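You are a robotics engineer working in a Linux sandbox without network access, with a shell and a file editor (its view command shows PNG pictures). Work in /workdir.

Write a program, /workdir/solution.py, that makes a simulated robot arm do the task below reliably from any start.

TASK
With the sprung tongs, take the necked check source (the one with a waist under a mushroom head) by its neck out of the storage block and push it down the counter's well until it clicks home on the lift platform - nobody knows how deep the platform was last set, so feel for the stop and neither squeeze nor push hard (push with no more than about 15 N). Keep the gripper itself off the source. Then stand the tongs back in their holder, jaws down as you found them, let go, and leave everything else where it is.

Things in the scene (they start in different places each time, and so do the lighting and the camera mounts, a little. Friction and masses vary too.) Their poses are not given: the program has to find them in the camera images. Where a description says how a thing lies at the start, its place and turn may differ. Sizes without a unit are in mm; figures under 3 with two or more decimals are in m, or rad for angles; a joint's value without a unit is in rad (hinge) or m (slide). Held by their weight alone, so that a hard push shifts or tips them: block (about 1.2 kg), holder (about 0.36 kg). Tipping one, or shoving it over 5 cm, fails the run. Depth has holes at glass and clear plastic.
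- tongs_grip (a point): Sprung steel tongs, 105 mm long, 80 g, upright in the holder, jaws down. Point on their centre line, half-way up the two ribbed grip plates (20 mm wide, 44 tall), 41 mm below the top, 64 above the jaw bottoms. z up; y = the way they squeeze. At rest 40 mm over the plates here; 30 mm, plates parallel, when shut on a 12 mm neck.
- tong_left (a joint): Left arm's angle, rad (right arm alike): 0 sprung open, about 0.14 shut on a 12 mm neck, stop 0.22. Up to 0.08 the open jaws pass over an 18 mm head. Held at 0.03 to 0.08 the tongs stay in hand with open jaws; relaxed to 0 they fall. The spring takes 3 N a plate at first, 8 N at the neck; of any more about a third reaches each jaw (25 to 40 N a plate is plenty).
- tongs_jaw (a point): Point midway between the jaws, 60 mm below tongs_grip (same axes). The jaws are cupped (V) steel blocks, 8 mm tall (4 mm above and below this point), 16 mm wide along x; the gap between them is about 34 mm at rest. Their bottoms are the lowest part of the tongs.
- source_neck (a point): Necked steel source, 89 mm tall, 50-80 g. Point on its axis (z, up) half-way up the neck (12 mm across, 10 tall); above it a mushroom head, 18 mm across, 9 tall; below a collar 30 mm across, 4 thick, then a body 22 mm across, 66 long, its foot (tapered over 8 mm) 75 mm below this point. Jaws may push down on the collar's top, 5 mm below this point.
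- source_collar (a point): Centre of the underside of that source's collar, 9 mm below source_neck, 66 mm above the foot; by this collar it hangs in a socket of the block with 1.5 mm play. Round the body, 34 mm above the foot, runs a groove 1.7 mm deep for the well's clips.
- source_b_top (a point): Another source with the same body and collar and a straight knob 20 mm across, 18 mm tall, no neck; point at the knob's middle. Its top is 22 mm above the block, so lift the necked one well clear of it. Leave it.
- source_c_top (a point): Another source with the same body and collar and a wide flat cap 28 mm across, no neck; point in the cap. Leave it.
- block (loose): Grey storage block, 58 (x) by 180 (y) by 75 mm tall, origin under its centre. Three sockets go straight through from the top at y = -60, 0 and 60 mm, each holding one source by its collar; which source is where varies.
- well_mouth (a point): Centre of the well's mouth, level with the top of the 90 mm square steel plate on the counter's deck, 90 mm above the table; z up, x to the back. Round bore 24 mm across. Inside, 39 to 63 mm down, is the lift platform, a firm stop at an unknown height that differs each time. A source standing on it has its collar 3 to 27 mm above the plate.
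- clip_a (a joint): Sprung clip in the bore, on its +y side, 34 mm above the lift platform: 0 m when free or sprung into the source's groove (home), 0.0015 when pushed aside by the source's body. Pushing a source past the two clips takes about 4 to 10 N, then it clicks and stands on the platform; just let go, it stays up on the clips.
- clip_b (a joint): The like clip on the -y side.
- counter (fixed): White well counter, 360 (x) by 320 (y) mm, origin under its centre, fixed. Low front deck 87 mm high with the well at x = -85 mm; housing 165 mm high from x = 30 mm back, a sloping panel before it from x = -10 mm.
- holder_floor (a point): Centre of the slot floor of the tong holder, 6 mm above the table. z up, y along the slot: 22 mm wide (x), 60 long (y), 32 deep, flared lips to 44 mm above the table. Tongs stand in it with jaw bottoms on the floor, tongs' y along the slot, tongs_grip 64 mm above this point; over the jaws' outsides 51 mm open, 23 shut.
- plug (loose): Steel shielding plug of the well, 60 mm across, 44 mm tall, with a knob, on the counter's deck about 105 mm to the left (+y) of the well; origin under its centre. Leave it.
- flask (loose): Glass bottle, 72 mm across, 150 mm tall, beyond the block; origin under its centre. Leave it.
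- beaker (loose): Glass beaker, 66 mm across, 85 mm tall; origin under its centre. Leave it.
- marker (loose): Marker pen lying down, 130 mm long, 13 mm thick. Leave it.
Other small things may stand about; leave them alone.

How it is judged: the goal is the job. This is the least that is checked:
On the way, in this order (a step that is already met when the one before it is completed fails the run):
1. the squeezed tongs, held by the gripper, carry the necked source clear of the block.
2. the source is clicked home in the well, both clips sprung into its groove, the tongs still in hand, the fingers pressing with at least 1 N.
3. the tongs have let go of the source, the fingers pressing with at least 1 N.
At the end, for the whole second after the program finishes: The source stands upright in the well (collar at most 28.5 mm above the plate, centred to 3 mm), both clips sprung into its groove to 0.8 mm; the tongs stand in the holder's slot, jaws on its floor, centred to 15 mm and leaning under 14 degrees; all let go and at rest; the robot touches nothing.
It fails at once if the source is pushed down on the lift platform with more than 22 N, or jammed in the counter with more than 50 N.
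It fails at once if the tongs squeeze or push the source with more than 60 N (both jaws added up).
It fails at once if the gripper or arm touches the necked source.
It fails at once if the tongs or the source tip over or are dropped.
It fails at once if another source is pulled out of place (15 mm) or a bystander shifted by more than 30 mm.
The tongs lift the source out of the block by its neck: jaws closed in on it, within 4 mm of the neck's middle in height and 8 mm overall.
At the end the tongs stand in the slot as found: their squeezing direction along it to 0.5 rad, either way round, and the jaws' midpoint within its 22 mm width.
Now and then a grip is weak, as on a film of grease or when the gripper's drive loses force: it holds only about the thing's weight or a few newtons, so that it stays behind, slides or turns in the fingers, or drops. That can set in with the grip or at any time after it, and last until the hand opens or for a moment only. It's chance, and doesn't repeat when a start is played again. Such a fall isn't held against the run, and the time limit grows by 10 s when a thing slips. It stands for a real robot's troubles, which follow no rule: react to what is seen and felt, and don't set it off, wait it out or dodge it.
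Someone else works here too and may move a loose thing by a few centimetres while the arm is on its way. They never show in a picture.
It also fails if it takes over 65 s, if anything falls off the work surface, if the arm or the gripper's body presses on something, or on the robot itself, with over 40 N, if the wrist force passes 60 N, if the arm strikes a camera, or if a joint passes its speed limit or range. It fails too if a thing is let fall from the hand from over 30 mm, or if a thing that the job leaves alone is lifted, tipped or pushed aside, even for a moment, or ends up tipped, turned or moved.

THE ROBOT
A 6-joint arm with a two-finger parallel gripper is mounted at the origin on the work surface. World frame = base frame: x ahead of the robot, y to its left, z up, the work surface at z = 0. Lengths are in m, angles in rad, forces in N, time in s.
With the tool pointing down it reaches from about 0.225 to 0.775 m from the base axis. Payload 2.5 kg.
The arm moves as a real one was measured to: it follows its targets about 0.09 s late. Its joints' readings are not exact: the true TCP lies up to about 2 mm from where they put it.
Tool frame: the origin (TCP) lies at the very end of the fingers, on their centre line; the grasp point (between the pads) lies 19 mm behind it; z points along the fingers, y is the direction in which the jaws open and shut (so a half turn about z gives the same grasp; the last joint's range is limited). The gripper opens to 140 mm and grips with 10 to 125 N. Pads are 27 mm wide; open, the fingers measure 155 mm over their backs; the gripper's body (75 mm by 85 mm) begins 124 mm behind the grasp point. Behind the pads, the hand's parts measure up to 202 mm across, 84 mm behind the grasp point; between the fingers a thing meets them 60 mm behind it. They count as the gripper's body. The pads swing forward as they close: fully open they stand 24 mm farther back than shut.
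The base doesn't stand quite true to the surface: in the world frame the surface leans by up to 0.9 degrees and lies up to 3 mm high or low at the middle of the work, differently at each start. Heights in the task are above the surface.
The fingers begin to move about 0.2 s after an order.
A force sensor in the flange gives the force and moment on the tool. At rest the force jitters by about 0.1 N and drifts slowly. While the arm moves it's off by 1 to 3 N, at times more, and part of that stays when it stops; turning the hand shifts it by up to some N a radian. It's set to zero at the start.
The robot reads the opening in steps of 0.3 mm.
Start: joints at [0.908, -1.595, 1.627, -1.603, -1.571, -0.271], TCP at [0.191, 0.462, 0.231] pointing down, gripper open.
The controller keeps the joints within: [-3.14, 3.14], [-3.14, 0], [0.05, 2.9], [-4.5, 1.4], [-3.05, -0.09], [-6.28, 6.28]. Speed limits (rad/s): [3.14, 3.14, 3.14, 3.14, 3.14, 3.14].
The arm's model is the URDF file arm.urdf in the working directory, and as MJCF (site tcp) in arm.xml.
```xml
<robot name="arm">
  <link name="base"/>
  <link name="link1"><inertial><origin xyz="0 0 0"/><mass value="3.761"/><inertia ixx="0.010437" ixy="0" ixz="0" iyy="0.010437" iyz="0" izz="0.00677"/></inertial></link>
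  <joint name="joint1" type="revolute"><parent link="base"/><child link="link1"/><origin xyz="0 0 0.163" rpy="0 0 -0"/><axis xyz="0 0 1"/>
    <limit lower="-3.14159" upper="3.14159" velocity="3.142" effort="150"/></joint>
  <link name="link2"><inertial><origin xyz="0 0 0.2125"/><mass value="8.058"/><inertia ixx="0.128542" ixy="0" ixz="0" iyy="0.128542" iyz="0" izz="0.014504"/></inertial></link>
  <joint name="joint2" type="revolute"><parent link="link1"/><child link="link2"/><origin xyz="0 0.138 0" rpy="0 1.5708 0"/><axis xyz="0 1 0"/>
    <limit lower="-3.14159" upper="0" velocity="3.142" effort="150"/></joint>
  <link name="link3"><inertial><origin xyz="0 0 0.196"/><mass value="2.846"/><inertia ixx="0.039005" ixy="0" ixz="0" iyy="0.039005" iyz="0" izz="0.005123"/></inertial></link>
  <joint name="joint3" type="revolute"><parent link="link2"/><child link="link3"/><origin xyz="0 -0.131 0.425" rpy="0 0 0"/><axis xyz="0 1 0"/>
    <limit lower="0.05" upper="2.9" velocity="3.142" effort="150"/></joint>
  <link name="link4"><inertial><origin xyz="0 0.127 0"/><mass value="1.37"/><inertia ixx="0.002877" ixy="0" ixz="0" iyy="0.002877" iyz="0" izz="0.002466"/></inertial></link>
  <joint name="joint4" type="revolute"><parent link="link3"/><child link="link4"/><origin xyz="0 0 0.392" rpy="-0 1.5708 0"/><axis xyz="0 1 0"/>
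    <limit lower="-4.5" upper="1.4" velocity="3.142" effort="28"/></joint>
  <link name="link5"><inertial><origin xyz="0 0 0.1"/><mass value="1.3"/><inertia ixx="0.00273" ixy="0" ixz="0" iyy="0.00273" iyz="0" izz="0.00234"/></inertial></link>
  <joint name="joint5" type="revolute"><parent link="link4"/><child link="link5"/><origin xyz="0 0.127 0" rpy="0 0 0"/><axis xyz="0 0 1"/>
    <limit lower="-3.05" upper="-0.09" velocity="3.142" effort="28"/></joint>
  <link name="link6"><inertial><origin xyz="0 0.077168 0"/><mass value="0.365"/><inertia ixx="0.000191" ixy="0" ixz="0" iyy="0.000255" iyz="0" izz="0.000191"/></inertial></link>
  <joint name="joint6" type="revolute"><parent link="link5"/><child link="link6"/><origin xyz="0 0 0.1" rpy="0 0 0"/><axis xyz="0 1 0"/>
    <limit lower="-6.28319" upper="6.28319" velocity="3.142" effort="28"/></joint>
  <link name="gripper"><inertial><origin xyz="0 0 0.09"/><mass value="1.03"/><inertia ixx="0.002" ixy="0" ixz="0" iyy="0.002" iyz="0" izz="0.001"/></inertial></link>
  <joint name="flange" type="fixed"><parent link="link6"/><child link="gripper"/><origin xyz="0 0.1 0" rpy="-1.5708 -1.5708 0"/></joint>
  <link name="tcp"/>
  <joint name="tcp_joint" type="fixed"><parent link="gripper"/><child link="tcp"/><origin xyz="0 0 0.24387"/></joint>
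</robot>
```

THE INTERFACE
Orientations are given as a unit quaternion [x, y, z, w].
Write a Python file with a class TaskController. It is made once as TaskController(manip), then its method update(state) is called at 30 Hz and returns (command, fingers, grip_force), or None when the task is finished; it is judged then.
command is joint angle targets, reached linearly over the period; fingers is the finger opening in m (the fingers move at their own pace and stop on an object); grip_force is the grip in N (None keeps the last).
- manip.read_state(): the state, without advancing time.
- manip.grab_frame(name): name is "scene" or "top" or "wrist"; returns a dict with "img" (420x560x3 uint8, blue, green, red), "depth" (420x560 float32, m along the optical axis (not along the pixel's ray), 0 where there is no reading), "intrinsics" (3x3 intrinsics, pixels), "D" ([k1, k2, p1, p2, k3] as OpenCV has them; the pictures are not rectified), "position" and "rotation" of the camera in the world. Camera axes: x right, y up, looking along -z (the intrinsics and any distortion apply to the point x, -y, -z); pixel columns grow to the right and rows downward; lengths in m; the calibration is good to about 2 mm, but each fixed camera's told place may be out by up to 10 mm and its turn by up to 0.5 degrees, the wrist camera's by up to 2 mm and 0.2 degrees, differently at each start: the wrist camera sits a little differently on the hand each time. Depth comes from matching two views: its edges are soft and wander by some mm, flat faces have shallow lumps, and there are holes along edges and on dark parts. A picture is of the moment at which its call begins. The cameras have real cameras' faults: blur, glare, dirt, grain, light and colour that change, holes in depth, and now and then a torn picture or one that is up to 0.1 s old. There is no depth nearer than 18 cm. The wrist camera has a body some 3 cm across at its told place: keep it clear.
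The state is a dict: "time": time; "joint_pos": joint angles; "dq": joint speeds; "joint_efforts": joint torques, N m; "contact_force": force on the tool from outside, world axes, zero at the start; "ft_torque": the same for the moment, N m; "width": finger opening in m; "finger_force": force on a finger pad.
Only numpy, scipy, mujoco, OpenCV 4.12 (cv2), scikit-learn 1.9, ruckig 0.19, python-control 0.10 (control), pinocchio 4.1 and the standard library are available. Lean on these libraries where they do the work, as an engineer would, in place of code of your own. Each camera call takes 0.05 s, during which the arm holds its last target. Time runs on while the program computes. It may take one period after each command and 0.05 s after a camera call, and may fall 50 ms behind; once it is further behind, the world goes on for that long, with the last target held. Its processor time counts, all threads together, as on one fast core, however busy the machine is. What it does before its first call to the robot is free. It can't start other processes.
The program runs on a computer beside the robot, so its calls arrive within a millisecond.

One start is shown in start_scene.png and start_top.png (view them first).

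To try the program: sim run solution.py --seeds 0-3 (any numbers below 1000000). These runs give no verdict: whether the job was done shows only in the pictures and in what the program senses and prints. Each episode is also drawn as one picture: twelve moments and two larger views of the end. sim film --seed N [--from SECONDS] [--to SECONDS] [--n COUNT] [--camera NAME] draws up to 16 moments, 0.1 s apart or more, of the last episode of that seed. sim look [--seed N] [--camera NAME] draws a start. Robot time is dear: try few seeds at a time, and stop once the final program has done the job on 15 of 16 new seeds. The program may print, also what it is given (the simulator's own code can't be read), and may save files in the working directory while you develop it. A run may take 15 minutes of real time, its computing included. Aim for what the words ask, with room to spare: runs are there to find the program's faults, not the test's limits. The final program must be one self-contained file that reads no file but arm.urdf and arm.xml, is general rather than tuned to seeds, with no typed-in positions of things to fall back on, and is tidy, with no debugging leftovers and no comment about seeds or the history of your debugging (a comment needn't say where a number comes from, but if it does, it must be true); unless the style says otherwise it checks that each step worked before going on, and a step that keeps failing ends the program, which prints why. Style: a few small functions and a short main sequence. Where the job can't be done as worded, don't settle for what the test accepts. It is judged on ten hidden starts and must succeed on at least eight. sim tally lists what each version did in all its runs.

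View /workdir/start_scene.png

View /workdir/start_top.png

```bash
cd /workdir; ls -la; cat arm.xml; sim --help; nproc
```

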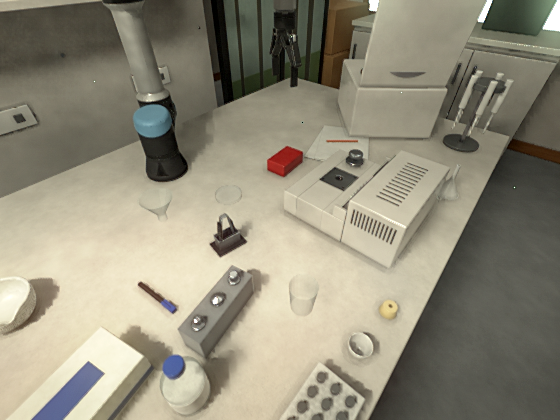

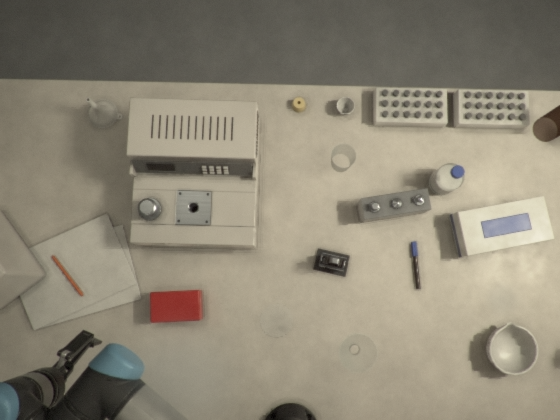

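```text
total 596
drwxr-xr-x  3 agent agent   4096 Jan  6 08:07 .
drwxr-xr-x 23 root  root    4096 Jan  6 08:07 ..
-rw-r--r--  1 agent agent   2854 Jan  1  1970 arm.urdf
-rw-r--r--  1 agent agent   1910 Jan  1  1970 arm.xml
drwxr-xr-x  2 agent agent   4096 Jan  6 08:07 pics
-rw-r--r--  1 agent agent 321201 Jan  1  1970 start_scene.png
-rw-r--r--  1 agent agent 265197 Jan  1  1970 start_top.png
<mujoco model="arm">
  <compiler angle="radian" eulerseq="XYZ"/>
  <worldbody>
    <body name="link1" pos="0 0 0.163" euler="0 0 -0">
      <joint name="joint1" axis="0 0 1" range="-3.14159 3.14159" armature="2.92"/>
      <inertial pos="0 0 0" mass="3.761" fullinertia="0.010437 0.010437 0.00677 0 0 0"/>
      <body name="link2" pos="0 0.138 0" euler="0 1.5708 0">
        <joint name="joint2" axis="0 1 0" range="-3.14159 0" armature="2.93"/>
        <inertial pos="0 0 0.2125" mass="8.058" fullinertia="0.128542 0.128542 0.014504 0 0 0"/>
        <body name="link3" pos="0 -0.131 0.425" euler="0 0 0">
          <joint name="joint3" axis="0 1 0" range="0.05 2.9" armature="2.59"/>
          <inertial pos="0 0 0.196" mass="2.846" fullinertia="0.039005 0.039005 0.005123 0 0 0"/>
          <body name="link4" pos="0 0 0.392" euler="-0 1.5708 0">
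            <joint name="joint4" axis="0 1 0" range="-4.5 1.4" armature="0.304"/>
            <inertial pos="0 0.127 0" mass="1.37" fullinertia="0.002877 0.002877 0.002466 0 0 0"/>
            <body name="link5" pos="0 0.127 0" euler="0 0 0">
              <joint name="joint5" axis="0 0 1" range="-3.05 -0.09" armature="0.299"/>
              <inertial pos="0 0 0.1" mass="1.3" fullinertia="0.00273 0.00273 0.00234 0 0 0"/>
              <body name="link6" pos="0 0 0.1" euler="0 0 0">
                <joint name="joint6" axis="0 1 0" range="-6.28319 6.28319" armature="0.292"/>
                <inertial pos="0 0.077168 0" mass="0.365" fullinertia="0.000191 0.000255 0.000191 0 0 0"/>
                <body name="gripper" pos="0 0.1 0" euler="-1.5708 -1.5708 0">
                  <inertial pos="0 0 0.090" mass="1.03" diaginertia="0.002 0.002 0.001"/>
                  <site name="tcp" pos="0 0 0.24387"/>
                </body>
              </body>
            </body>
          </body>
        </body>
      </body>
    </body>
  </worldbody>
</mujoco>usage: sim [-h] {run,look,film,tally} ...

positional arguments:
  {run,look,film,tally}

options:
  -h, --help            show this help message and exit
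4
```

```bash
cd /workdir; for c in run look film tally; do sim $c -h; done; ls pics; for s in 1 2 3; do sim look --seed $s --camera top; done; sim look --seed 1 --camera wrist; ls pics; which python python3; python3 -c "import matplotlib; print(matplotlib.__version__)"
```

```text
usage: sim run [-h] [--seeds SEEDS] [--film] program

positional arguments:
  program

options:
  -h, --help     show this help message and exit
  --seeds SEEDS
  --film
usage: sim look [-h] [--seed SEED] [--camera CAMERA]

options:
  -h, --help       show this help message and exit
  --seed SEED
  --camera CAMERA
usage: sim film [-h] [--seed SEED] [--from START] [--to STOP] [--n N]
                [--camera CAMERA]

options:
  -h, --help       show this help message and exit
  --seed SEED
  --from START
  --to STOP
  --n N
  --camera CAMERA
usage: sim tally [-h] [program]

positional arguments:
  program

options:
  -h, --help  show this help message and exit
picture: /workdir/pics/look_1.png
picture: /workdir/pics/look_2.png
picture: /workdir/pics/look_3.png
picture: /workdir/pics/look_4.png
look_1.png
look_2.png
look_3.png
look_4.png
/bin/python
/bin/python3
3.11.2
```

View /workdir/pics/look_1.png

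View /workdir/pics/look_2.png

View /workdir/pics/look_3.png

View /workdir/pics/look_4.png

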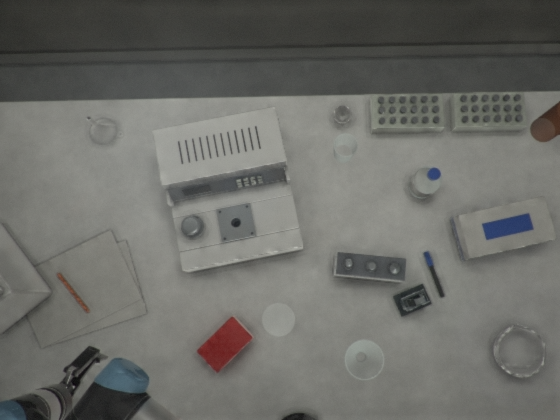

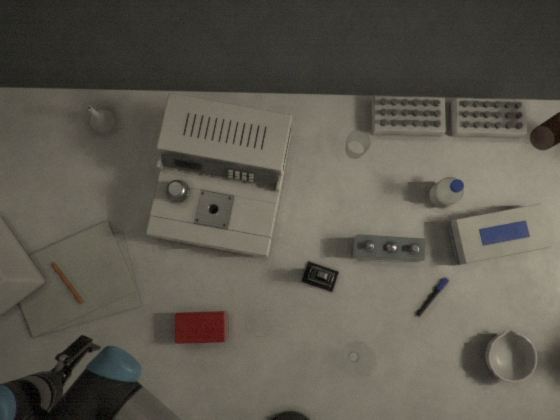

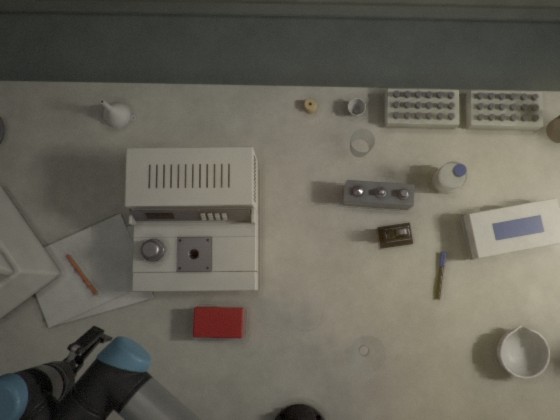

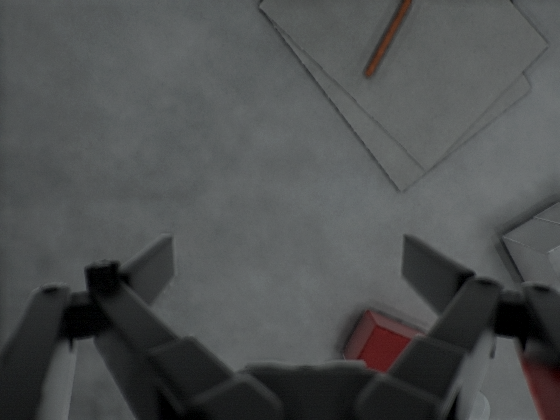

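```bash
mkdir -p /workdir/dev /workdir/data; cd /workdir; cat > dev/grab.py <<'E'
import numpy as np, pickle, time
class TaskController:
    def __init__(s, m):
        s.m=m
    def update(s, st):
        d={n:s.m.grab_frame(n) for n in ("top","scene","wrist")}
        d['st']=st
        pickle.dump(d,open('/workdir/data/start_%d.pkl'%int(time.time()*10),'wb'))
        print(st)
        for n in ("top","scene","wrist"):
            print(n,{k:v for k,v in d[n].items() if k not in('img','depth')})
        return None
E
sim run dev/grab.py --seeds 0-5 | head -120; ls data; sim tally
```

```text
seed 0: ran (1.45 s)
  peaks (forces smoothed over 0.04 s; joint_speed as a share of its limit): {'wrist_N': 0.03, 'joint_speed': 0.0}
  printed:
    {'time': 0.0, 'joint_pos': array([ 0.907692, -1.5945  ,  1.627224, -1.6035  , -1.5708  , -0.271332]), 'dq': array([ 0.00094104, -0.00051639, -0.00244463, -0.00118491, -0.00192496,
           -0.00031172]), 'joint_efforts': array([-1.28540695e-02, -2.27946270e+01, -2.37034473e+01, -2.64667949e+00,
           -1.97288107e-02,  4.05008971e-03]), 'contact_force': array([0., 0., 0.]), 'ft_torque': array([-5.37591137e-05, -7.56407904e-04,  4.57559008e-04]), 'finger_force': 0.0, 'width': 0.139876}
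    top {'intrinsics': array([[528.03333333,   0.        , 295.25      ],
           [  0.        , 528.03333333, 222.68333333],
           [  0.        ,   0.        ,   1.        ]]), 'D': array([-0.0103,  0.    ,  0.    ,  0.    ,  0.    ]), 'position': array([ 0.38630602, -0.01494434,  1.43292363]), 'rotation': array([-0.05049171,  0.04580696,  0.70921611, -0.70168712])}
    scene {'intrinsics': array([[290.61666667,   0.        , 279.5       ],
           [  0.        , 290.61666667, 209.5       ],
           [  0.        ,   0.        ,   1.        ]]), 'D': array([0.0016, 0.    , 0.    , 0.    , 0.    ]), 'position': array([ 0.89875272, -0.46169685,  0.6510358 ]), 'rotation': array([0.37105001, 0.11979494, 0.28990699, 0.87402803])}
    wrist {'intrinsics': array([[339.99875,   0.     , 275.39625],
           [  0.     , 339.955  , 213.56875],
           [  0.     ,   0.     ,   1.     ]]), 'D': array([-0.04981,  0.05189, -0.00034,  0.00079, -0.01515]), 'position': array([0.20723906, 0.52626739, 0.45545587]), 'rotation': array([-0.0976612 ,  0.0198322 , -0.19316336,  0.97609267])}
seed 1: ran (1.45 s)
  peaks (forces smoothed over 0.04 s; joint_speed as a share of its limit): {'wrist_N': 0.02, 'joint_speed': 0.0}
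  printed:
    {'time': 0.0, 'joint_pos': array([ 0.907704, -1.594488,  1.6272  , -1.603512, -1.5708  , -0.271296]), 'dq': array([-0.00029095,  0.0005312 , -0.00104308, -0.00094973,  0.00294723,
            0.00158438]), 'joint_efforts': array([-3.44550067e-01, -2.21753677e+01, -2.37338784e+01, -2.67238603e+00,
           -1.65013041e-02,  9.47975097e-03]), 'contact_force': array([0., 0., 0.]), 'ft_torque': array([0.0087672 , 0.00584446, 0.00330358]), 'finger_force': 0.0, 'width': 0.139876}
    top {'intrinsics': array([[528.03333333,   0.        , 295.25      ],
           [  0.        , 528.03333333, 222.68333333],
           [  0.        ,   0.        ,   1.        ]]), 'D': array([-0.0103,  0.    ,  0.    ,  0.    ,  0.    ]), 'position': array([0.3814886 , 0.01029348, 1.45041645]), 'rotation': array([-0.04821683,  0.04500916,  0.71269934, -0.69836163])}
    scene {'intrinsics': array([[290.61666667,   0.        , 279.5       ],
           [  0.        , 290.61666667, 209.5       ],
           [  0.        ,   0.        ,   1.        ]]), 'D': array([0.0016, 0.    , 0.    , 0.    , 0.    ]), 'position': array([ 0.91064684, -0.47599218,  0.60608419]), 'rotation': array([0.39351335, 0.12684616, 0.27702017, 0.86736216])}
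    wrist {'intrinsics': array([[339.99875,   0.     , 275.39625],
           [  0.     , 339.955  , 213.56875],
           [  0.     ,   0.     ,   1.     ]]), 'D': array([-0.04981,  0.05189, -0.00034,  0.00079, -0.01515]), 'position': array([0.20723974, 0.52626699, 0.45545656]), 'rotation': array([-0.09766127,  0.01983218, -0.19316325,  0.97609268])}
seed 2: ran (1.45 s)
  peaks (forces smoothed over 0.04 s; joint_speed as a share of its limit): {'wrist_N': 0.02, 'joint_speed': 0.0}
  printed:
    {'time': 0.0, 'joint_pos': array([ 0.907716, -1.594488,  1.627212, -1.6035  , -1.570812, -0.271284]), 'dq': array([-0.00060426, -0.00082012,  0.00140129,  0.00067908,  0.00106494,
           -0.00160631]), 'joint_efforts': array([ 6.49978779e-02, -2.29642800e+01, -2.36943498e+01, -2.63983076e+00,
           -1.70771081e-02, -7.32434912e-03]), 'contact_force': array([0., 0., 0.]), 'ft_torque': array([-0.00013459,  0.00127368,  0.00096048]), 'finger_force': 0.0, 'width': 0.139876}
    top {'intrinsics': array([[528.03333333,   0.        , 295.25      ],
           [  0.        , 528.03333333, 222.68333333],
           [  0.        ,   0.        ,   1.        ]]), 'D': array([-0.0103,  0.    ,  0.    ,  0.    ,  0.    ]), 'position': array([0.37457072, 0.00897554, 1.45701694]), 'rotation': array([ 0.04761995, -0.05513261, -0.70004046,  0.71037743])}
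    scene {'intrinsics': array([[290.61666667,   0.        , 279.5       ],
           [  0.        , 290.61666667, 209.5       ],
           [  0.        ,   0.        ,   1.        ]]), 'D': array([0.0016, 0.    , 0.    , 0.    , 0.    ]), 'position': array([ 0.91493257, -0.45344146,  0.62972127]), 'rotation': array([0.36739436, 0.12750977, 0.29321618, 0.87337673])}
    wrist {'intrinsics': array([[339.99875,   0.     , 275.39625],
           [  0.     , 339.955  , 213.56875],
           [  0.     ,   0.     ,   1.     ]]), 'D': array([-0.04981,  0.05189, -0.00034,  0.00079, -0.01515]), 'position': array([0.20724113, 0.52626568, 0.45545782]), 'rotation': array([-0.09766118,  0.01983219, -0.19316334,  0.97609267])}
seed 3: ran (1.45 s)
  peaks (forces smoothed over 0.04 s; joint_speed as a share of its limit): {'wrist_N': 0.02, 'joint_speed': 0.0}
  printed:
    {'time': 0.0, 'joint_pos': array([ 0.907704, -1.5945  ,  1.6272  , -1.6035  , -1.570776, -0.271296]), 'dq': array([-0.00078457,  0.00130834,  0.00033913,  0.00105019, -0.00021635,
           -0.00126469]), 'joint_efforts': array([ 4.04206798e-01, -2.30951937e+01, -2.36887094e+01, -2.62326834e+00,
            1.33470733e-02, -1.46003592e-03]), 'contact_force': array([0., 0., 0.]), 'ft_torque': array([-0.00690193,  0.00108103,  0.00526151]), 'finger_force': 0.0, 'width': 0.139876}
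    top {'intrinsics': array([[528.03333333,   0.        , 295.25      ],
           [  0.        , 528.03333333, 222.68333333],
           [  0.        ,   0.        ,   1.        ]]), 'D': array([-0.0103,  0.    ,  0.    ,  0.    ,  0.    ]), 'position': array([3.69308738e-01, 1.30936470e-03, 1.45299130e+00]), 'rotation': array([ 0.04893386, -0.04283305, -0.69743152,  0.71369467])}
    scene {'intrinsics': array([[290.61666667,   0.        , 279.5       ],
           [  0.        , 290.61666667, 209.5       ],
           [  0.        ,   0.        ,   1.        ]]), 'D': array([0.0016, 0.    , 0.    , 0.    , 0.    ]), 'position': array([ 0.90766401, -0.46414762,  0.63654414]), 'rotation': array([0.36645897, 0.11840333, 0.29617504, 0.8740531 ])}
    wrist {'intrinsics': array([[339.99875,   0.     , 275.39625],
           [  0.     , 339.955  , 213.56875],
           [  0.     ,   0.     ,   1.     ]]), 'D': array([-0.04981,  0.05189, -0.00034,  0.00079, -0.01515]), 'position': array([0.20723958, 0.52626666, 0.45545631]), 'rotation': array([-0.09766113,  0.01983214, -0.19316336,  0.97609267])}
seed 4: ran (1.45 s)
  peaks (forces smoothed over 0.04 s; joint_speed as a share of its limit): {'wrist_N': 0.02, 'joint_speed': 0.0}
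  printed:
    {'time': 0.0, 'joint_pos': array([ 0.907704, -1.594488,  1.627212, -1.603488, -1.5708  , -0.271296]), 'dq': array([-0.00025391,  0.00055348, -0.00068468, -0.00077139, -0.0008286 ,
            0.00039717]), 'joint_efforts': array([-2.46499056e-01, -2.22251008e+01, -2.37406289e+01, -2.66853725e+00,
           -2.81875156e-02, -5.54176028e-03]), 'contact_force': array([0., 0., 0.]), 'ft_torque': array([ 0.00122435, -0.00228994,  0.01071579]), 'finger_force': 0.0, 'width': 0.139876}
    top {'intrinsics': array([[528.03333333,   0.        , 295.25      ],
           [  0.        , 528.03333333, 222.68333333],
           [  0.        ,   0.        ,   1.        ]]), 'D': array([-0.0103,  0.    ,  0.    ,  0.    ,  0.    ]), 'position': array([ 3.78157305e-01, -7.38699657e-04,  1.45452303e+00]), 'rotation': array([ 0.05207238, -0.04490053, -0.70241857,  0.70843529])}
    scene {'intrinsics': array([[290.61666667,   0.        , 279.5       ],
           [  0.        , 290.61666667, 209.5       ],
           [  0.        ,   0.        ,   1.        ]]), 'D': array([0.0016, 0.    , 0.    , 0.    , 0.    ]), 'position': array([ 0.91991488, -0.43583833,  0.63976948]), 'rotation': array([0.37818065, 0.1407502 , 0.29612365, 0.86572488])}
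    wrist {'intrinsics': array([[339.99875,   0.     , 275.39625],
           [  0.     , 339.955  , 213.56875],
           [  0.     ,   0.     ,   1.     ]]), 'D': array([-0.04981,  0.05189, -0.00034,  0.00079, -0.01515]), 'position': array([0.20723962, 0.52626737, 0.45545667]), 'rotation': array([-0.09766115,  0.01983217, -0.19316331,  0.97609268])}
seed 5: ran (1.45 s)
  peaks (forces smoothed over 0.04 s; joint_speed as a share of its limit): {'wrist_N': 0.04, 'joint_speed': 0.0}
  printed:
    {'time': 0.0, 'joint_pos': array([ 0.907704, -1.594512,  1.6272  , -1.603524, -1.570788, -0.27132 ]), 'dq': array([ 0.0007969 ,  0.00233469, -0.00119083, -0.00163807,  0.00106856,
           -0.00011398]), 'joint_efforts': array([-1.97619473e-02, -2.29969668e+01, -2.37061557e+01, -2.63107487e+00,
           -3.61581126e-02,  4.69844889e-03]), 'contact_force': array([0., 0., 0.]), 'ft_torque': array([-0.01031278, -0.00362712, -0.00087982]), 'finger_force': 0.0, 'width': 0.139876}
    top {'intrinsics': array([[528.03333333,   0.        , 295.25      ],
           [  0.        , 528.03333333, 222.68333333],
           [  0.        ,   0.        ,   1.        ]]), 'D': array([-0.0103,  0.    ,  0.    ,  0.    ,  0.    ]), 'position': array([3.75909241e-01, 1.09978481e-03, 1.43794255e+00]), 'rotation': array([-0.0463334 ,  0.04798626,  0.71211043, -0.69889145])}
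    scene {'intrinsics': array([[290.61666667,   0.        , 279.5       ],
           [  0.        , 290.61666667, 209.5       ],
           [  0.        ,   0.        ,   1.        ]]), 'D': array([0.0016, 0.    , 0.    , 0.    , 0.    ]), 'position': array([ 0.90699176, -0.47407836,  0.62943757]), 'rotation': array([0.38280731, 0.11497839, 0.28678488, 0.87062791])}
    wrist {'intrinsics': array([[339.99875,   0.     , 275.39625],
           [  0.     , 339.955  , 213.56875],
           [  0.     ,   0.     ,   1.     ]]), 'D': array([-0.04981,  0.05189, -0.00034,  0.00079, -0.01515]), 'position': array([0.20724075, 0.52626587, 0.45545726]), 'rotation': array([-0.09766121,  0.01983215, -0.1931634 ,  0.97609266])}
6 run
start_17992229150.pkl
start_17992229151.pkl
start_17992229165.pkl
start_17992229232.pkl
start_17992229234.pkl
version 1, dev/grab.py: 6 runs, on seeds 0-5; peak wrist force 0 N, highest fall 0 mm, largest shift of a thing to be left alone 0 mm
The program as it stands hasn't run.
```

```bash
cd /workdir; cat > dev/u.py <<'E'
import numpy as np, cv2, pickle, glob, mujoco
from scipy.spatial.transform import Rotation as R
import matplotlib; matplotlib.use('Agg'); import matplotlib.pyplot as plt
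def rays(f):
    v,u=np.mgrid[:420,:560]
    p=cv2.undistortPoints(np.stack([u,v],-1).reshape(-1,1,2).astype(np.float32),f['intrinsics'],f['D']).reshape(420,560,2)
    return np.stack([p[...,0],-p[...,1],-np.ones((420,560))],-1)
def cloud(f):
    P=(rays(f)*f['depth'][...,None])@R.from_quat(f['rotation']).as_matrix().T+f['position']
    P[f['depth']<=0]=np.nan
    return P
M=mujoco.MjModel.from_xml_path('/workdir/arm.xml');D=mujoco.MjData(M)
def fk(q):
    D.qpos[:]=q;mujoco.mj_kinematics(M,D);return D.site_xpos[0].copy(),D.site_xmat[0].reshape(3,3).copy()
E
cat > dev/v1.py <<'E'
from u import *
fs=sorted(glob.glob('/workdir/data/start_*'))
d=pickle.load(open(fs[0],'rb'))
p,Rm=fk(d['st']['joint_pos']);w=d['wrist']
print(p,Rm,Rm.T@(w['position']-p),Rm.T@R.from_quat(w['rotation']).as_matrix())
fig,ax=plt.subplots(4,2,figsize=(18,20))
for i in range(4):
  d=pickle.load(open(fs[i],'rb'))
  for j,n in enumerate(('top','scene')):
    P=cloud(d[n]); ax[i,j].imshow(P[...,2],vmin=-.02,vmax=.17,cmap='turbo')
    if j==0: ax[i,j].set_xlim(100,500);ax[i,j].set_ylim(380,80)
plt.tight_layout();plt.savefig('/workdir/pics/a.png',dpi=80)
E
cd dev; python v1.py
```

View /workdir/pics/a.png

```text
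[0.19091754 0.46211852 0.23118104] [[ 3.81845845e-01  9.24226028e-01 -1.28724579e-06]
 [ 9.24226028e-01 -3.81845844e-01 -3.28594481e-05]
 [-3.08610867e-05  1.13575377e-05 -9.99999999e-01]] [ 0.06551264 -0.00940509 -0.22427891] [[ 9.53457587e-04  9.80143923e-01  1.98285099e-01]
 [ 9.99999047e-01 -1.13247776e-03  7.89441656e-04]
 [ 9.98319906e-04  1.98284157e-01 -9.80144069e-01]]
```

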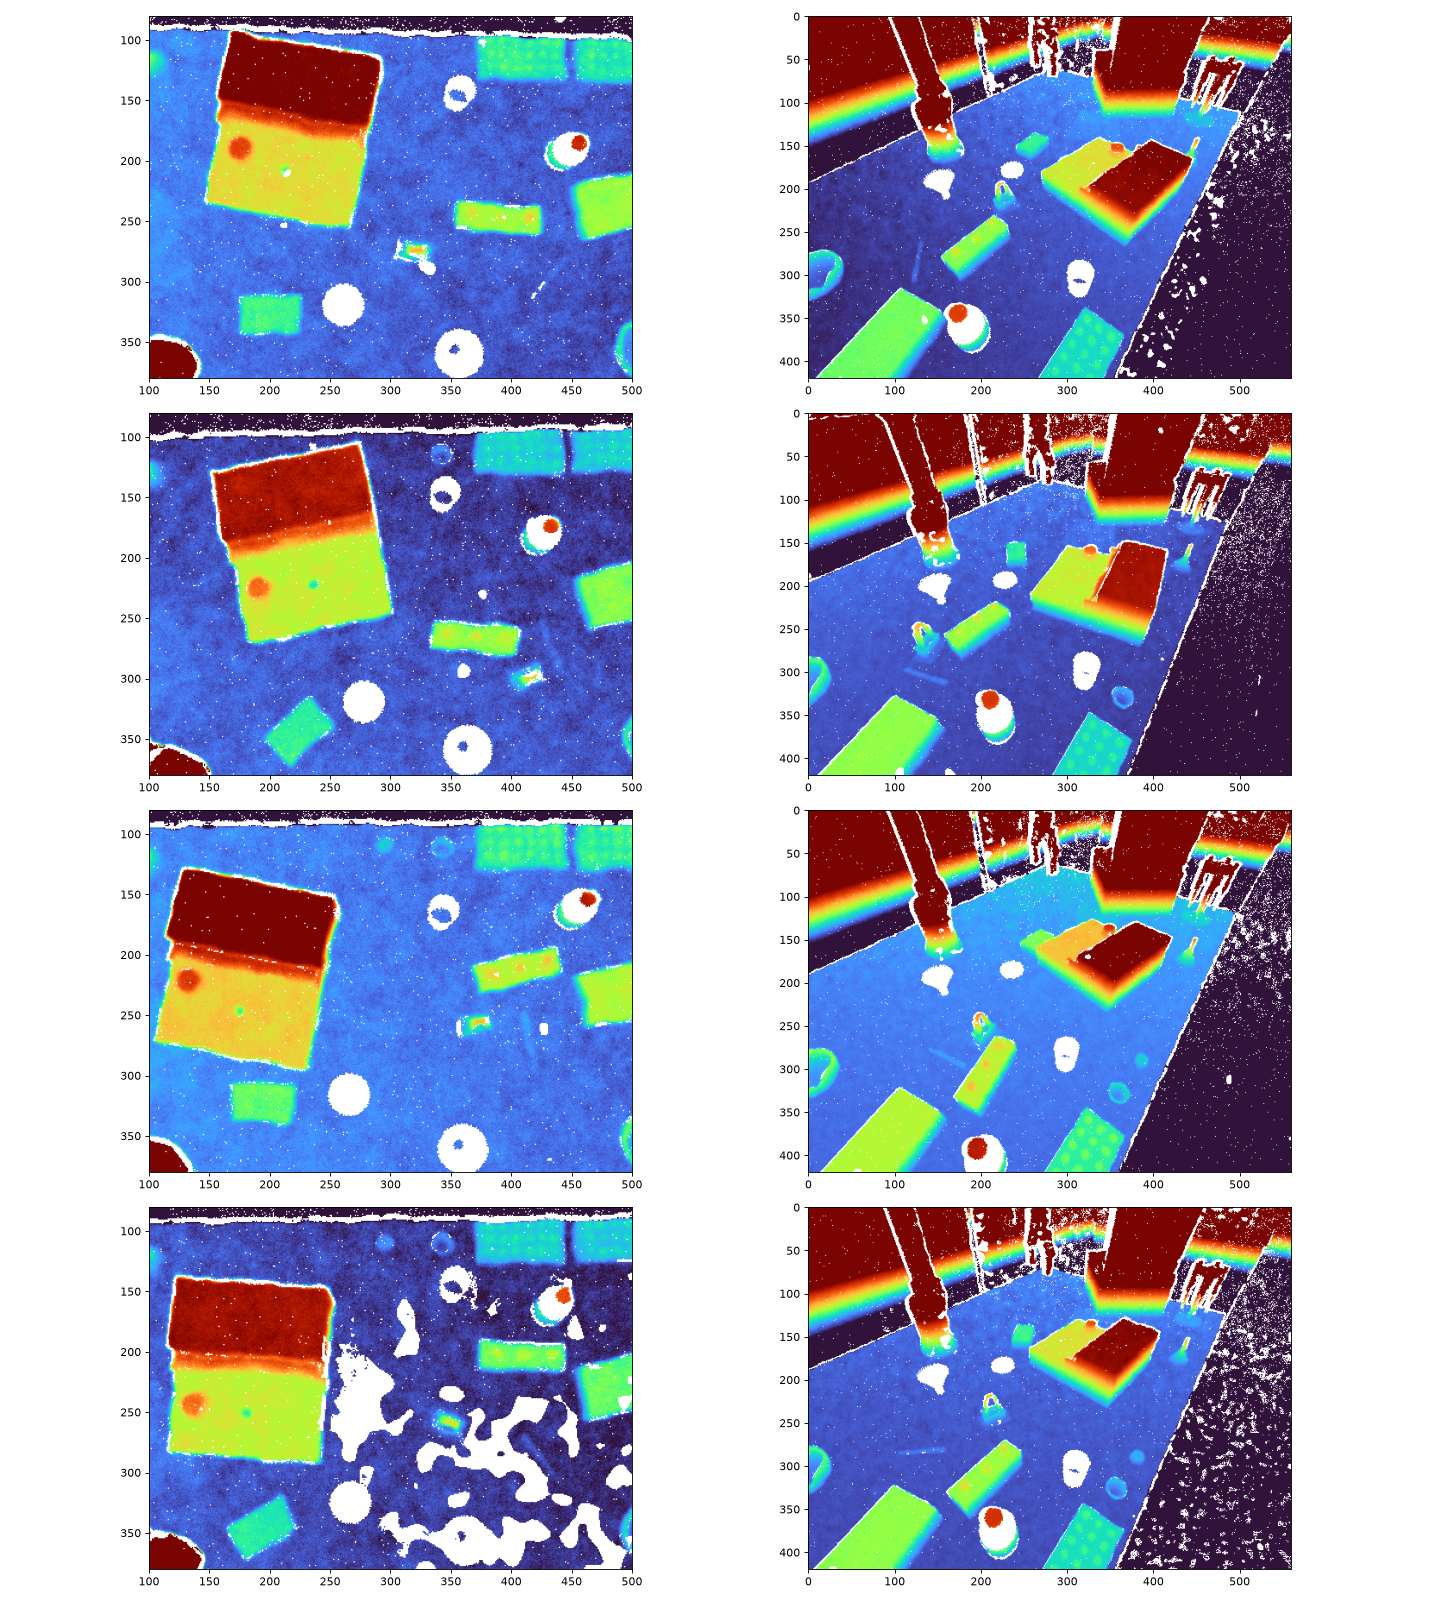

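```bash
cd /workdir; cat > dev/core.py <<'E'
import cv2, mujoco, numpy as np
from scipy.spatial.transform import Rotation
cv2.setNumThreads(1)
DT=1/30
MODEL=mujoco.MjModel.from_xml_path('/workdir/arm.xml'); DATA=mujoco.MjData(MODEL)
def fk(q):
    DATA.qpos[:]=q; mujoco.mj_kinematics(MODEL,DATA)
    return DATA.site_xpos[0].copy(), DATA.site_xmat[0].reshape(3,3).copy()
def ik(p,R,q):
    q=q.copy(); J=np.zeros((6,6))
    for _ in range(20):
        p0,R0=fk(q); e=np.r_[p-p0,Rotation.from_matrix(R@R0.T).as_rotvec()]
        if np.abs(e).max()<1e-6: break
        mujoco.mj_comPos(MODEL,DATA); mujoco.mj_jacSite(MODEL,DATA,J[:3],J[3:],0)
        q+=np.clip(np.linalg.solve(J,e),-.4,.4)
    return q
def down(yaw,tilt=0):
    return (Rotation.from_euler('z',yaw)*Rotation.from_euler('x',np.pi)*Rotation.from_euler('y',tilt)).as_matrix()
_r={}
def cloud(f,step=1):
    k=(f['intrinsics'][0,0],step)
    if k not in _r:
        v,u=np.mgrid[:420:step,:560:step]
        p=cv2.undistortPoints(np.stack([u,v],-1).reshape(-1,1,2).astype(np.float32),f['intrinsics'],f['D']).reshape(*u.shape,2)
        _r[k]=np.dstack([p[...,0],-p[...,1],-np.ones(u.shape)])
    d=f['depth'][::step,::step]
    return (_r[k][d>0]*d[d>0,None])@Rotation.from_quat(f['rotation']).as_matrix().T+f['position']
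CELL=.005; LO=np.array([.2,-.55]); SH=(140,220)
def plane(P):
    P=P[np.abs(P[:,2])<.04]; A=np.c_[P[:,:2],np.ones(len(P))]; c=np.array([0,0,np.median(P[:,2])])
    for t in (.015,.008,.005):
        m=np.abs(A@c-P[:,2])<t; c=np.linalg.lstsq(A[m],P[m,2],rcond=None)[0]
    return c
def hmap(f):
    P=cloud(f); ij=np.floor((P[:,:2]-LO)/CELL).astype(int); m=((ij>=0)&(ij<SH)).all(1); P=P[m]; ij=ij[m]
    c=plane(P[::7]); h=P[:,2]-P[:,:2]@c[:2]-c[2]
    H=np.full(SH,np.nan,np.float32); np.fmax.at(H,(ij[:,0],ij[:,1]),h.astype(np.float32)); return H
def match(H,parts,reach,yaws):
    n=int(reach/CELL); gx,gy=np.mgrid[-n:n+1,-n:n+1]*CELL
    best=np.full(SH,-9.); ang=np.zeros(SH)
    maps=[np.where(np.isnan(H),0,np.where((H>lo)&(H<hi),1,-1)).astype(np.float32) for _,lo,hi in parts]
    for a in yaws:
        x=gx*np.cos(a)+gy*np.sin(a); y=gy*np.cos(a)-gx*np.sin(a); s=0
        for (reg,_,_),m in zip(parts,maps):
            k=reg(x,y).astype(np.float32); s=s+cv2.filter2D(m,-1,k/k.sum(),borderType=cv2.BORDER_CONSTANT)/len(parts)
        ang[s>best]=a; best=np.maximum(best,s)
    out=[]
    for _ in range(2):
        i=np.unravel_index(best.argmax(),SH); out.append((*(LO+(np.array(i)+.5)*CELL),ang[i],best[i]))
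        best[max(i[0]-12,0):i[0]+12,max(i[1]-12,0):i[1]+12]=-9
    return np.array(out)
def box(x,y,a,b): return (abs(x)<a)&(abs(y)<b)
def coarse(H):
    c=match(H,[(lambda x,y:box(x+.095,y,.085,.16),.07,.11),(lambda x,y:box(x-.105,y,.075,.16),.145,.185),(lambda x,y:box(x,y,.2,.18)&~box(x,y,.18,.16),-.03,.06)],.26,np.arange(-.8,.81,.08))
    b=match(H,[(lambda x,y:box(x,y,.029,.09),.055,.105),(lambda x,y:box(x,y,.049,.11)&~box(x,y,.034,.095),-.03,.04)],.125,np.arange(-1.57,1.57,.1))
    t=match(H,[(lambda x,y:box(x,y,.008,.018),.055,.125),(lambda x,y:box(x,y,.05,.065)&~box(x,y,.03,.045),-.03,.03)],.085,np.arange(-1.57,1.57,.26))
    return c,b,t
E
cat > dev/v2.py <<'E'
from core import *
import pickle,glob,time
np.set_printoptions(precision=3,suppress=True,linewidth=200)
for f in sorted(glob.glob('/workdir/data/start_*')):
  d=pickle.load(open(f,'rb'))
  for n in('top','scene'):
    t=time.time();r=coarse(hmap(d[n]));print(n[:3],r[0][0],r[1].ravel(),r[2].ravel(),round(time.time()-t,2))
E
cd dev; python v2.py
```

```text
top [ 0.688  0.198 -0.16   0.729] [ 0.518 -0.258 -0.07   0.905  0.522 -0.198 -0.07   0.533] [ 0.443 -0.073 -0.27   0.975  0.508 -0.338 -1.57   0.836] 0.35
sce [ 0.677  0.193 -0.16   0.679] [ 0.502 -0.253 -0.07   0.709  0.502 -0.468 -1.37   0.47 ] [ 0.512 -0.338 -1.57   0.757  0.522 -0.173  1.29   0.681] 0.31
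top [0.653 0.182 0.16  0.722] [ 0.448 -0.183 -0.07   0.913  0.453 -0.123 -0.07   0.542] [ 0.448 -0.113  1.29   0.836  0.358 -0.298  0.25   0.826] 0.31
sce [0.663 0.162 0.16  0.676] [ 0.458 -0.198 -0.17   0.685  0.508 -0.473 -1.37   0.547] [ 0.368 -0.318  0.51   0.827  0.463 -0.283 -1.57   0.743] 0.3
top [ 0.593  0.282 -0.24   0.705] [ 0.598 -0.298  0.23   0.911  0.588 -0.238  0.23   0.553] [ 0.488 -0.208 -0.01   0.905  0.613 -0.373 -1.57   0.832] 0.31
sce [ 0.588  0.277 -0.24   0.601] [ 0.588 -0.298  0.23   0.74   0.502 -0.478 -1.37   0.56 ] [ 0.473 -0.203 -0.01   0.814  0.623 -0.373 -0.79   0.752] 0.33
top [ 0.578  0.282 -0.08   0.728] [ 0.613 -0.308 -0.07   0.84   0.417  0.227 -0.07   0.517] [ 0.468 -0.138 -0.01   0.954  0.613 -0.243  1.55   0.827] 0.3
sce [ 0.578  0.272 -0.08   0.61 ] [ 0.613 -0.308 -0.07   0.728  0.508 -0.478 -1.37   0.552] [ 0.463 -0.148 -0.53   0.75   0.633 -0.228  1.29   0.712] 0.34
top [ 0.573  0.257 -0.16   0.711] [ 0.703 -0.123 -0.07   0.79   0.412  0.213 -0.17   0.503] [ 0.358 -0.258 -0.27   1.     0.708 -0.042 -1.57   0.798] 0.33
sce [ 0.573  0.247 -0.16   0.626] [ 0.703 -0.123 -0.07   0.749  0.703 -0.063  0.03   0.507] [ 0.688 -0.203 -1.57   0.776  0.363 -0.263 -0.27   0.71 ] 0.33
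```

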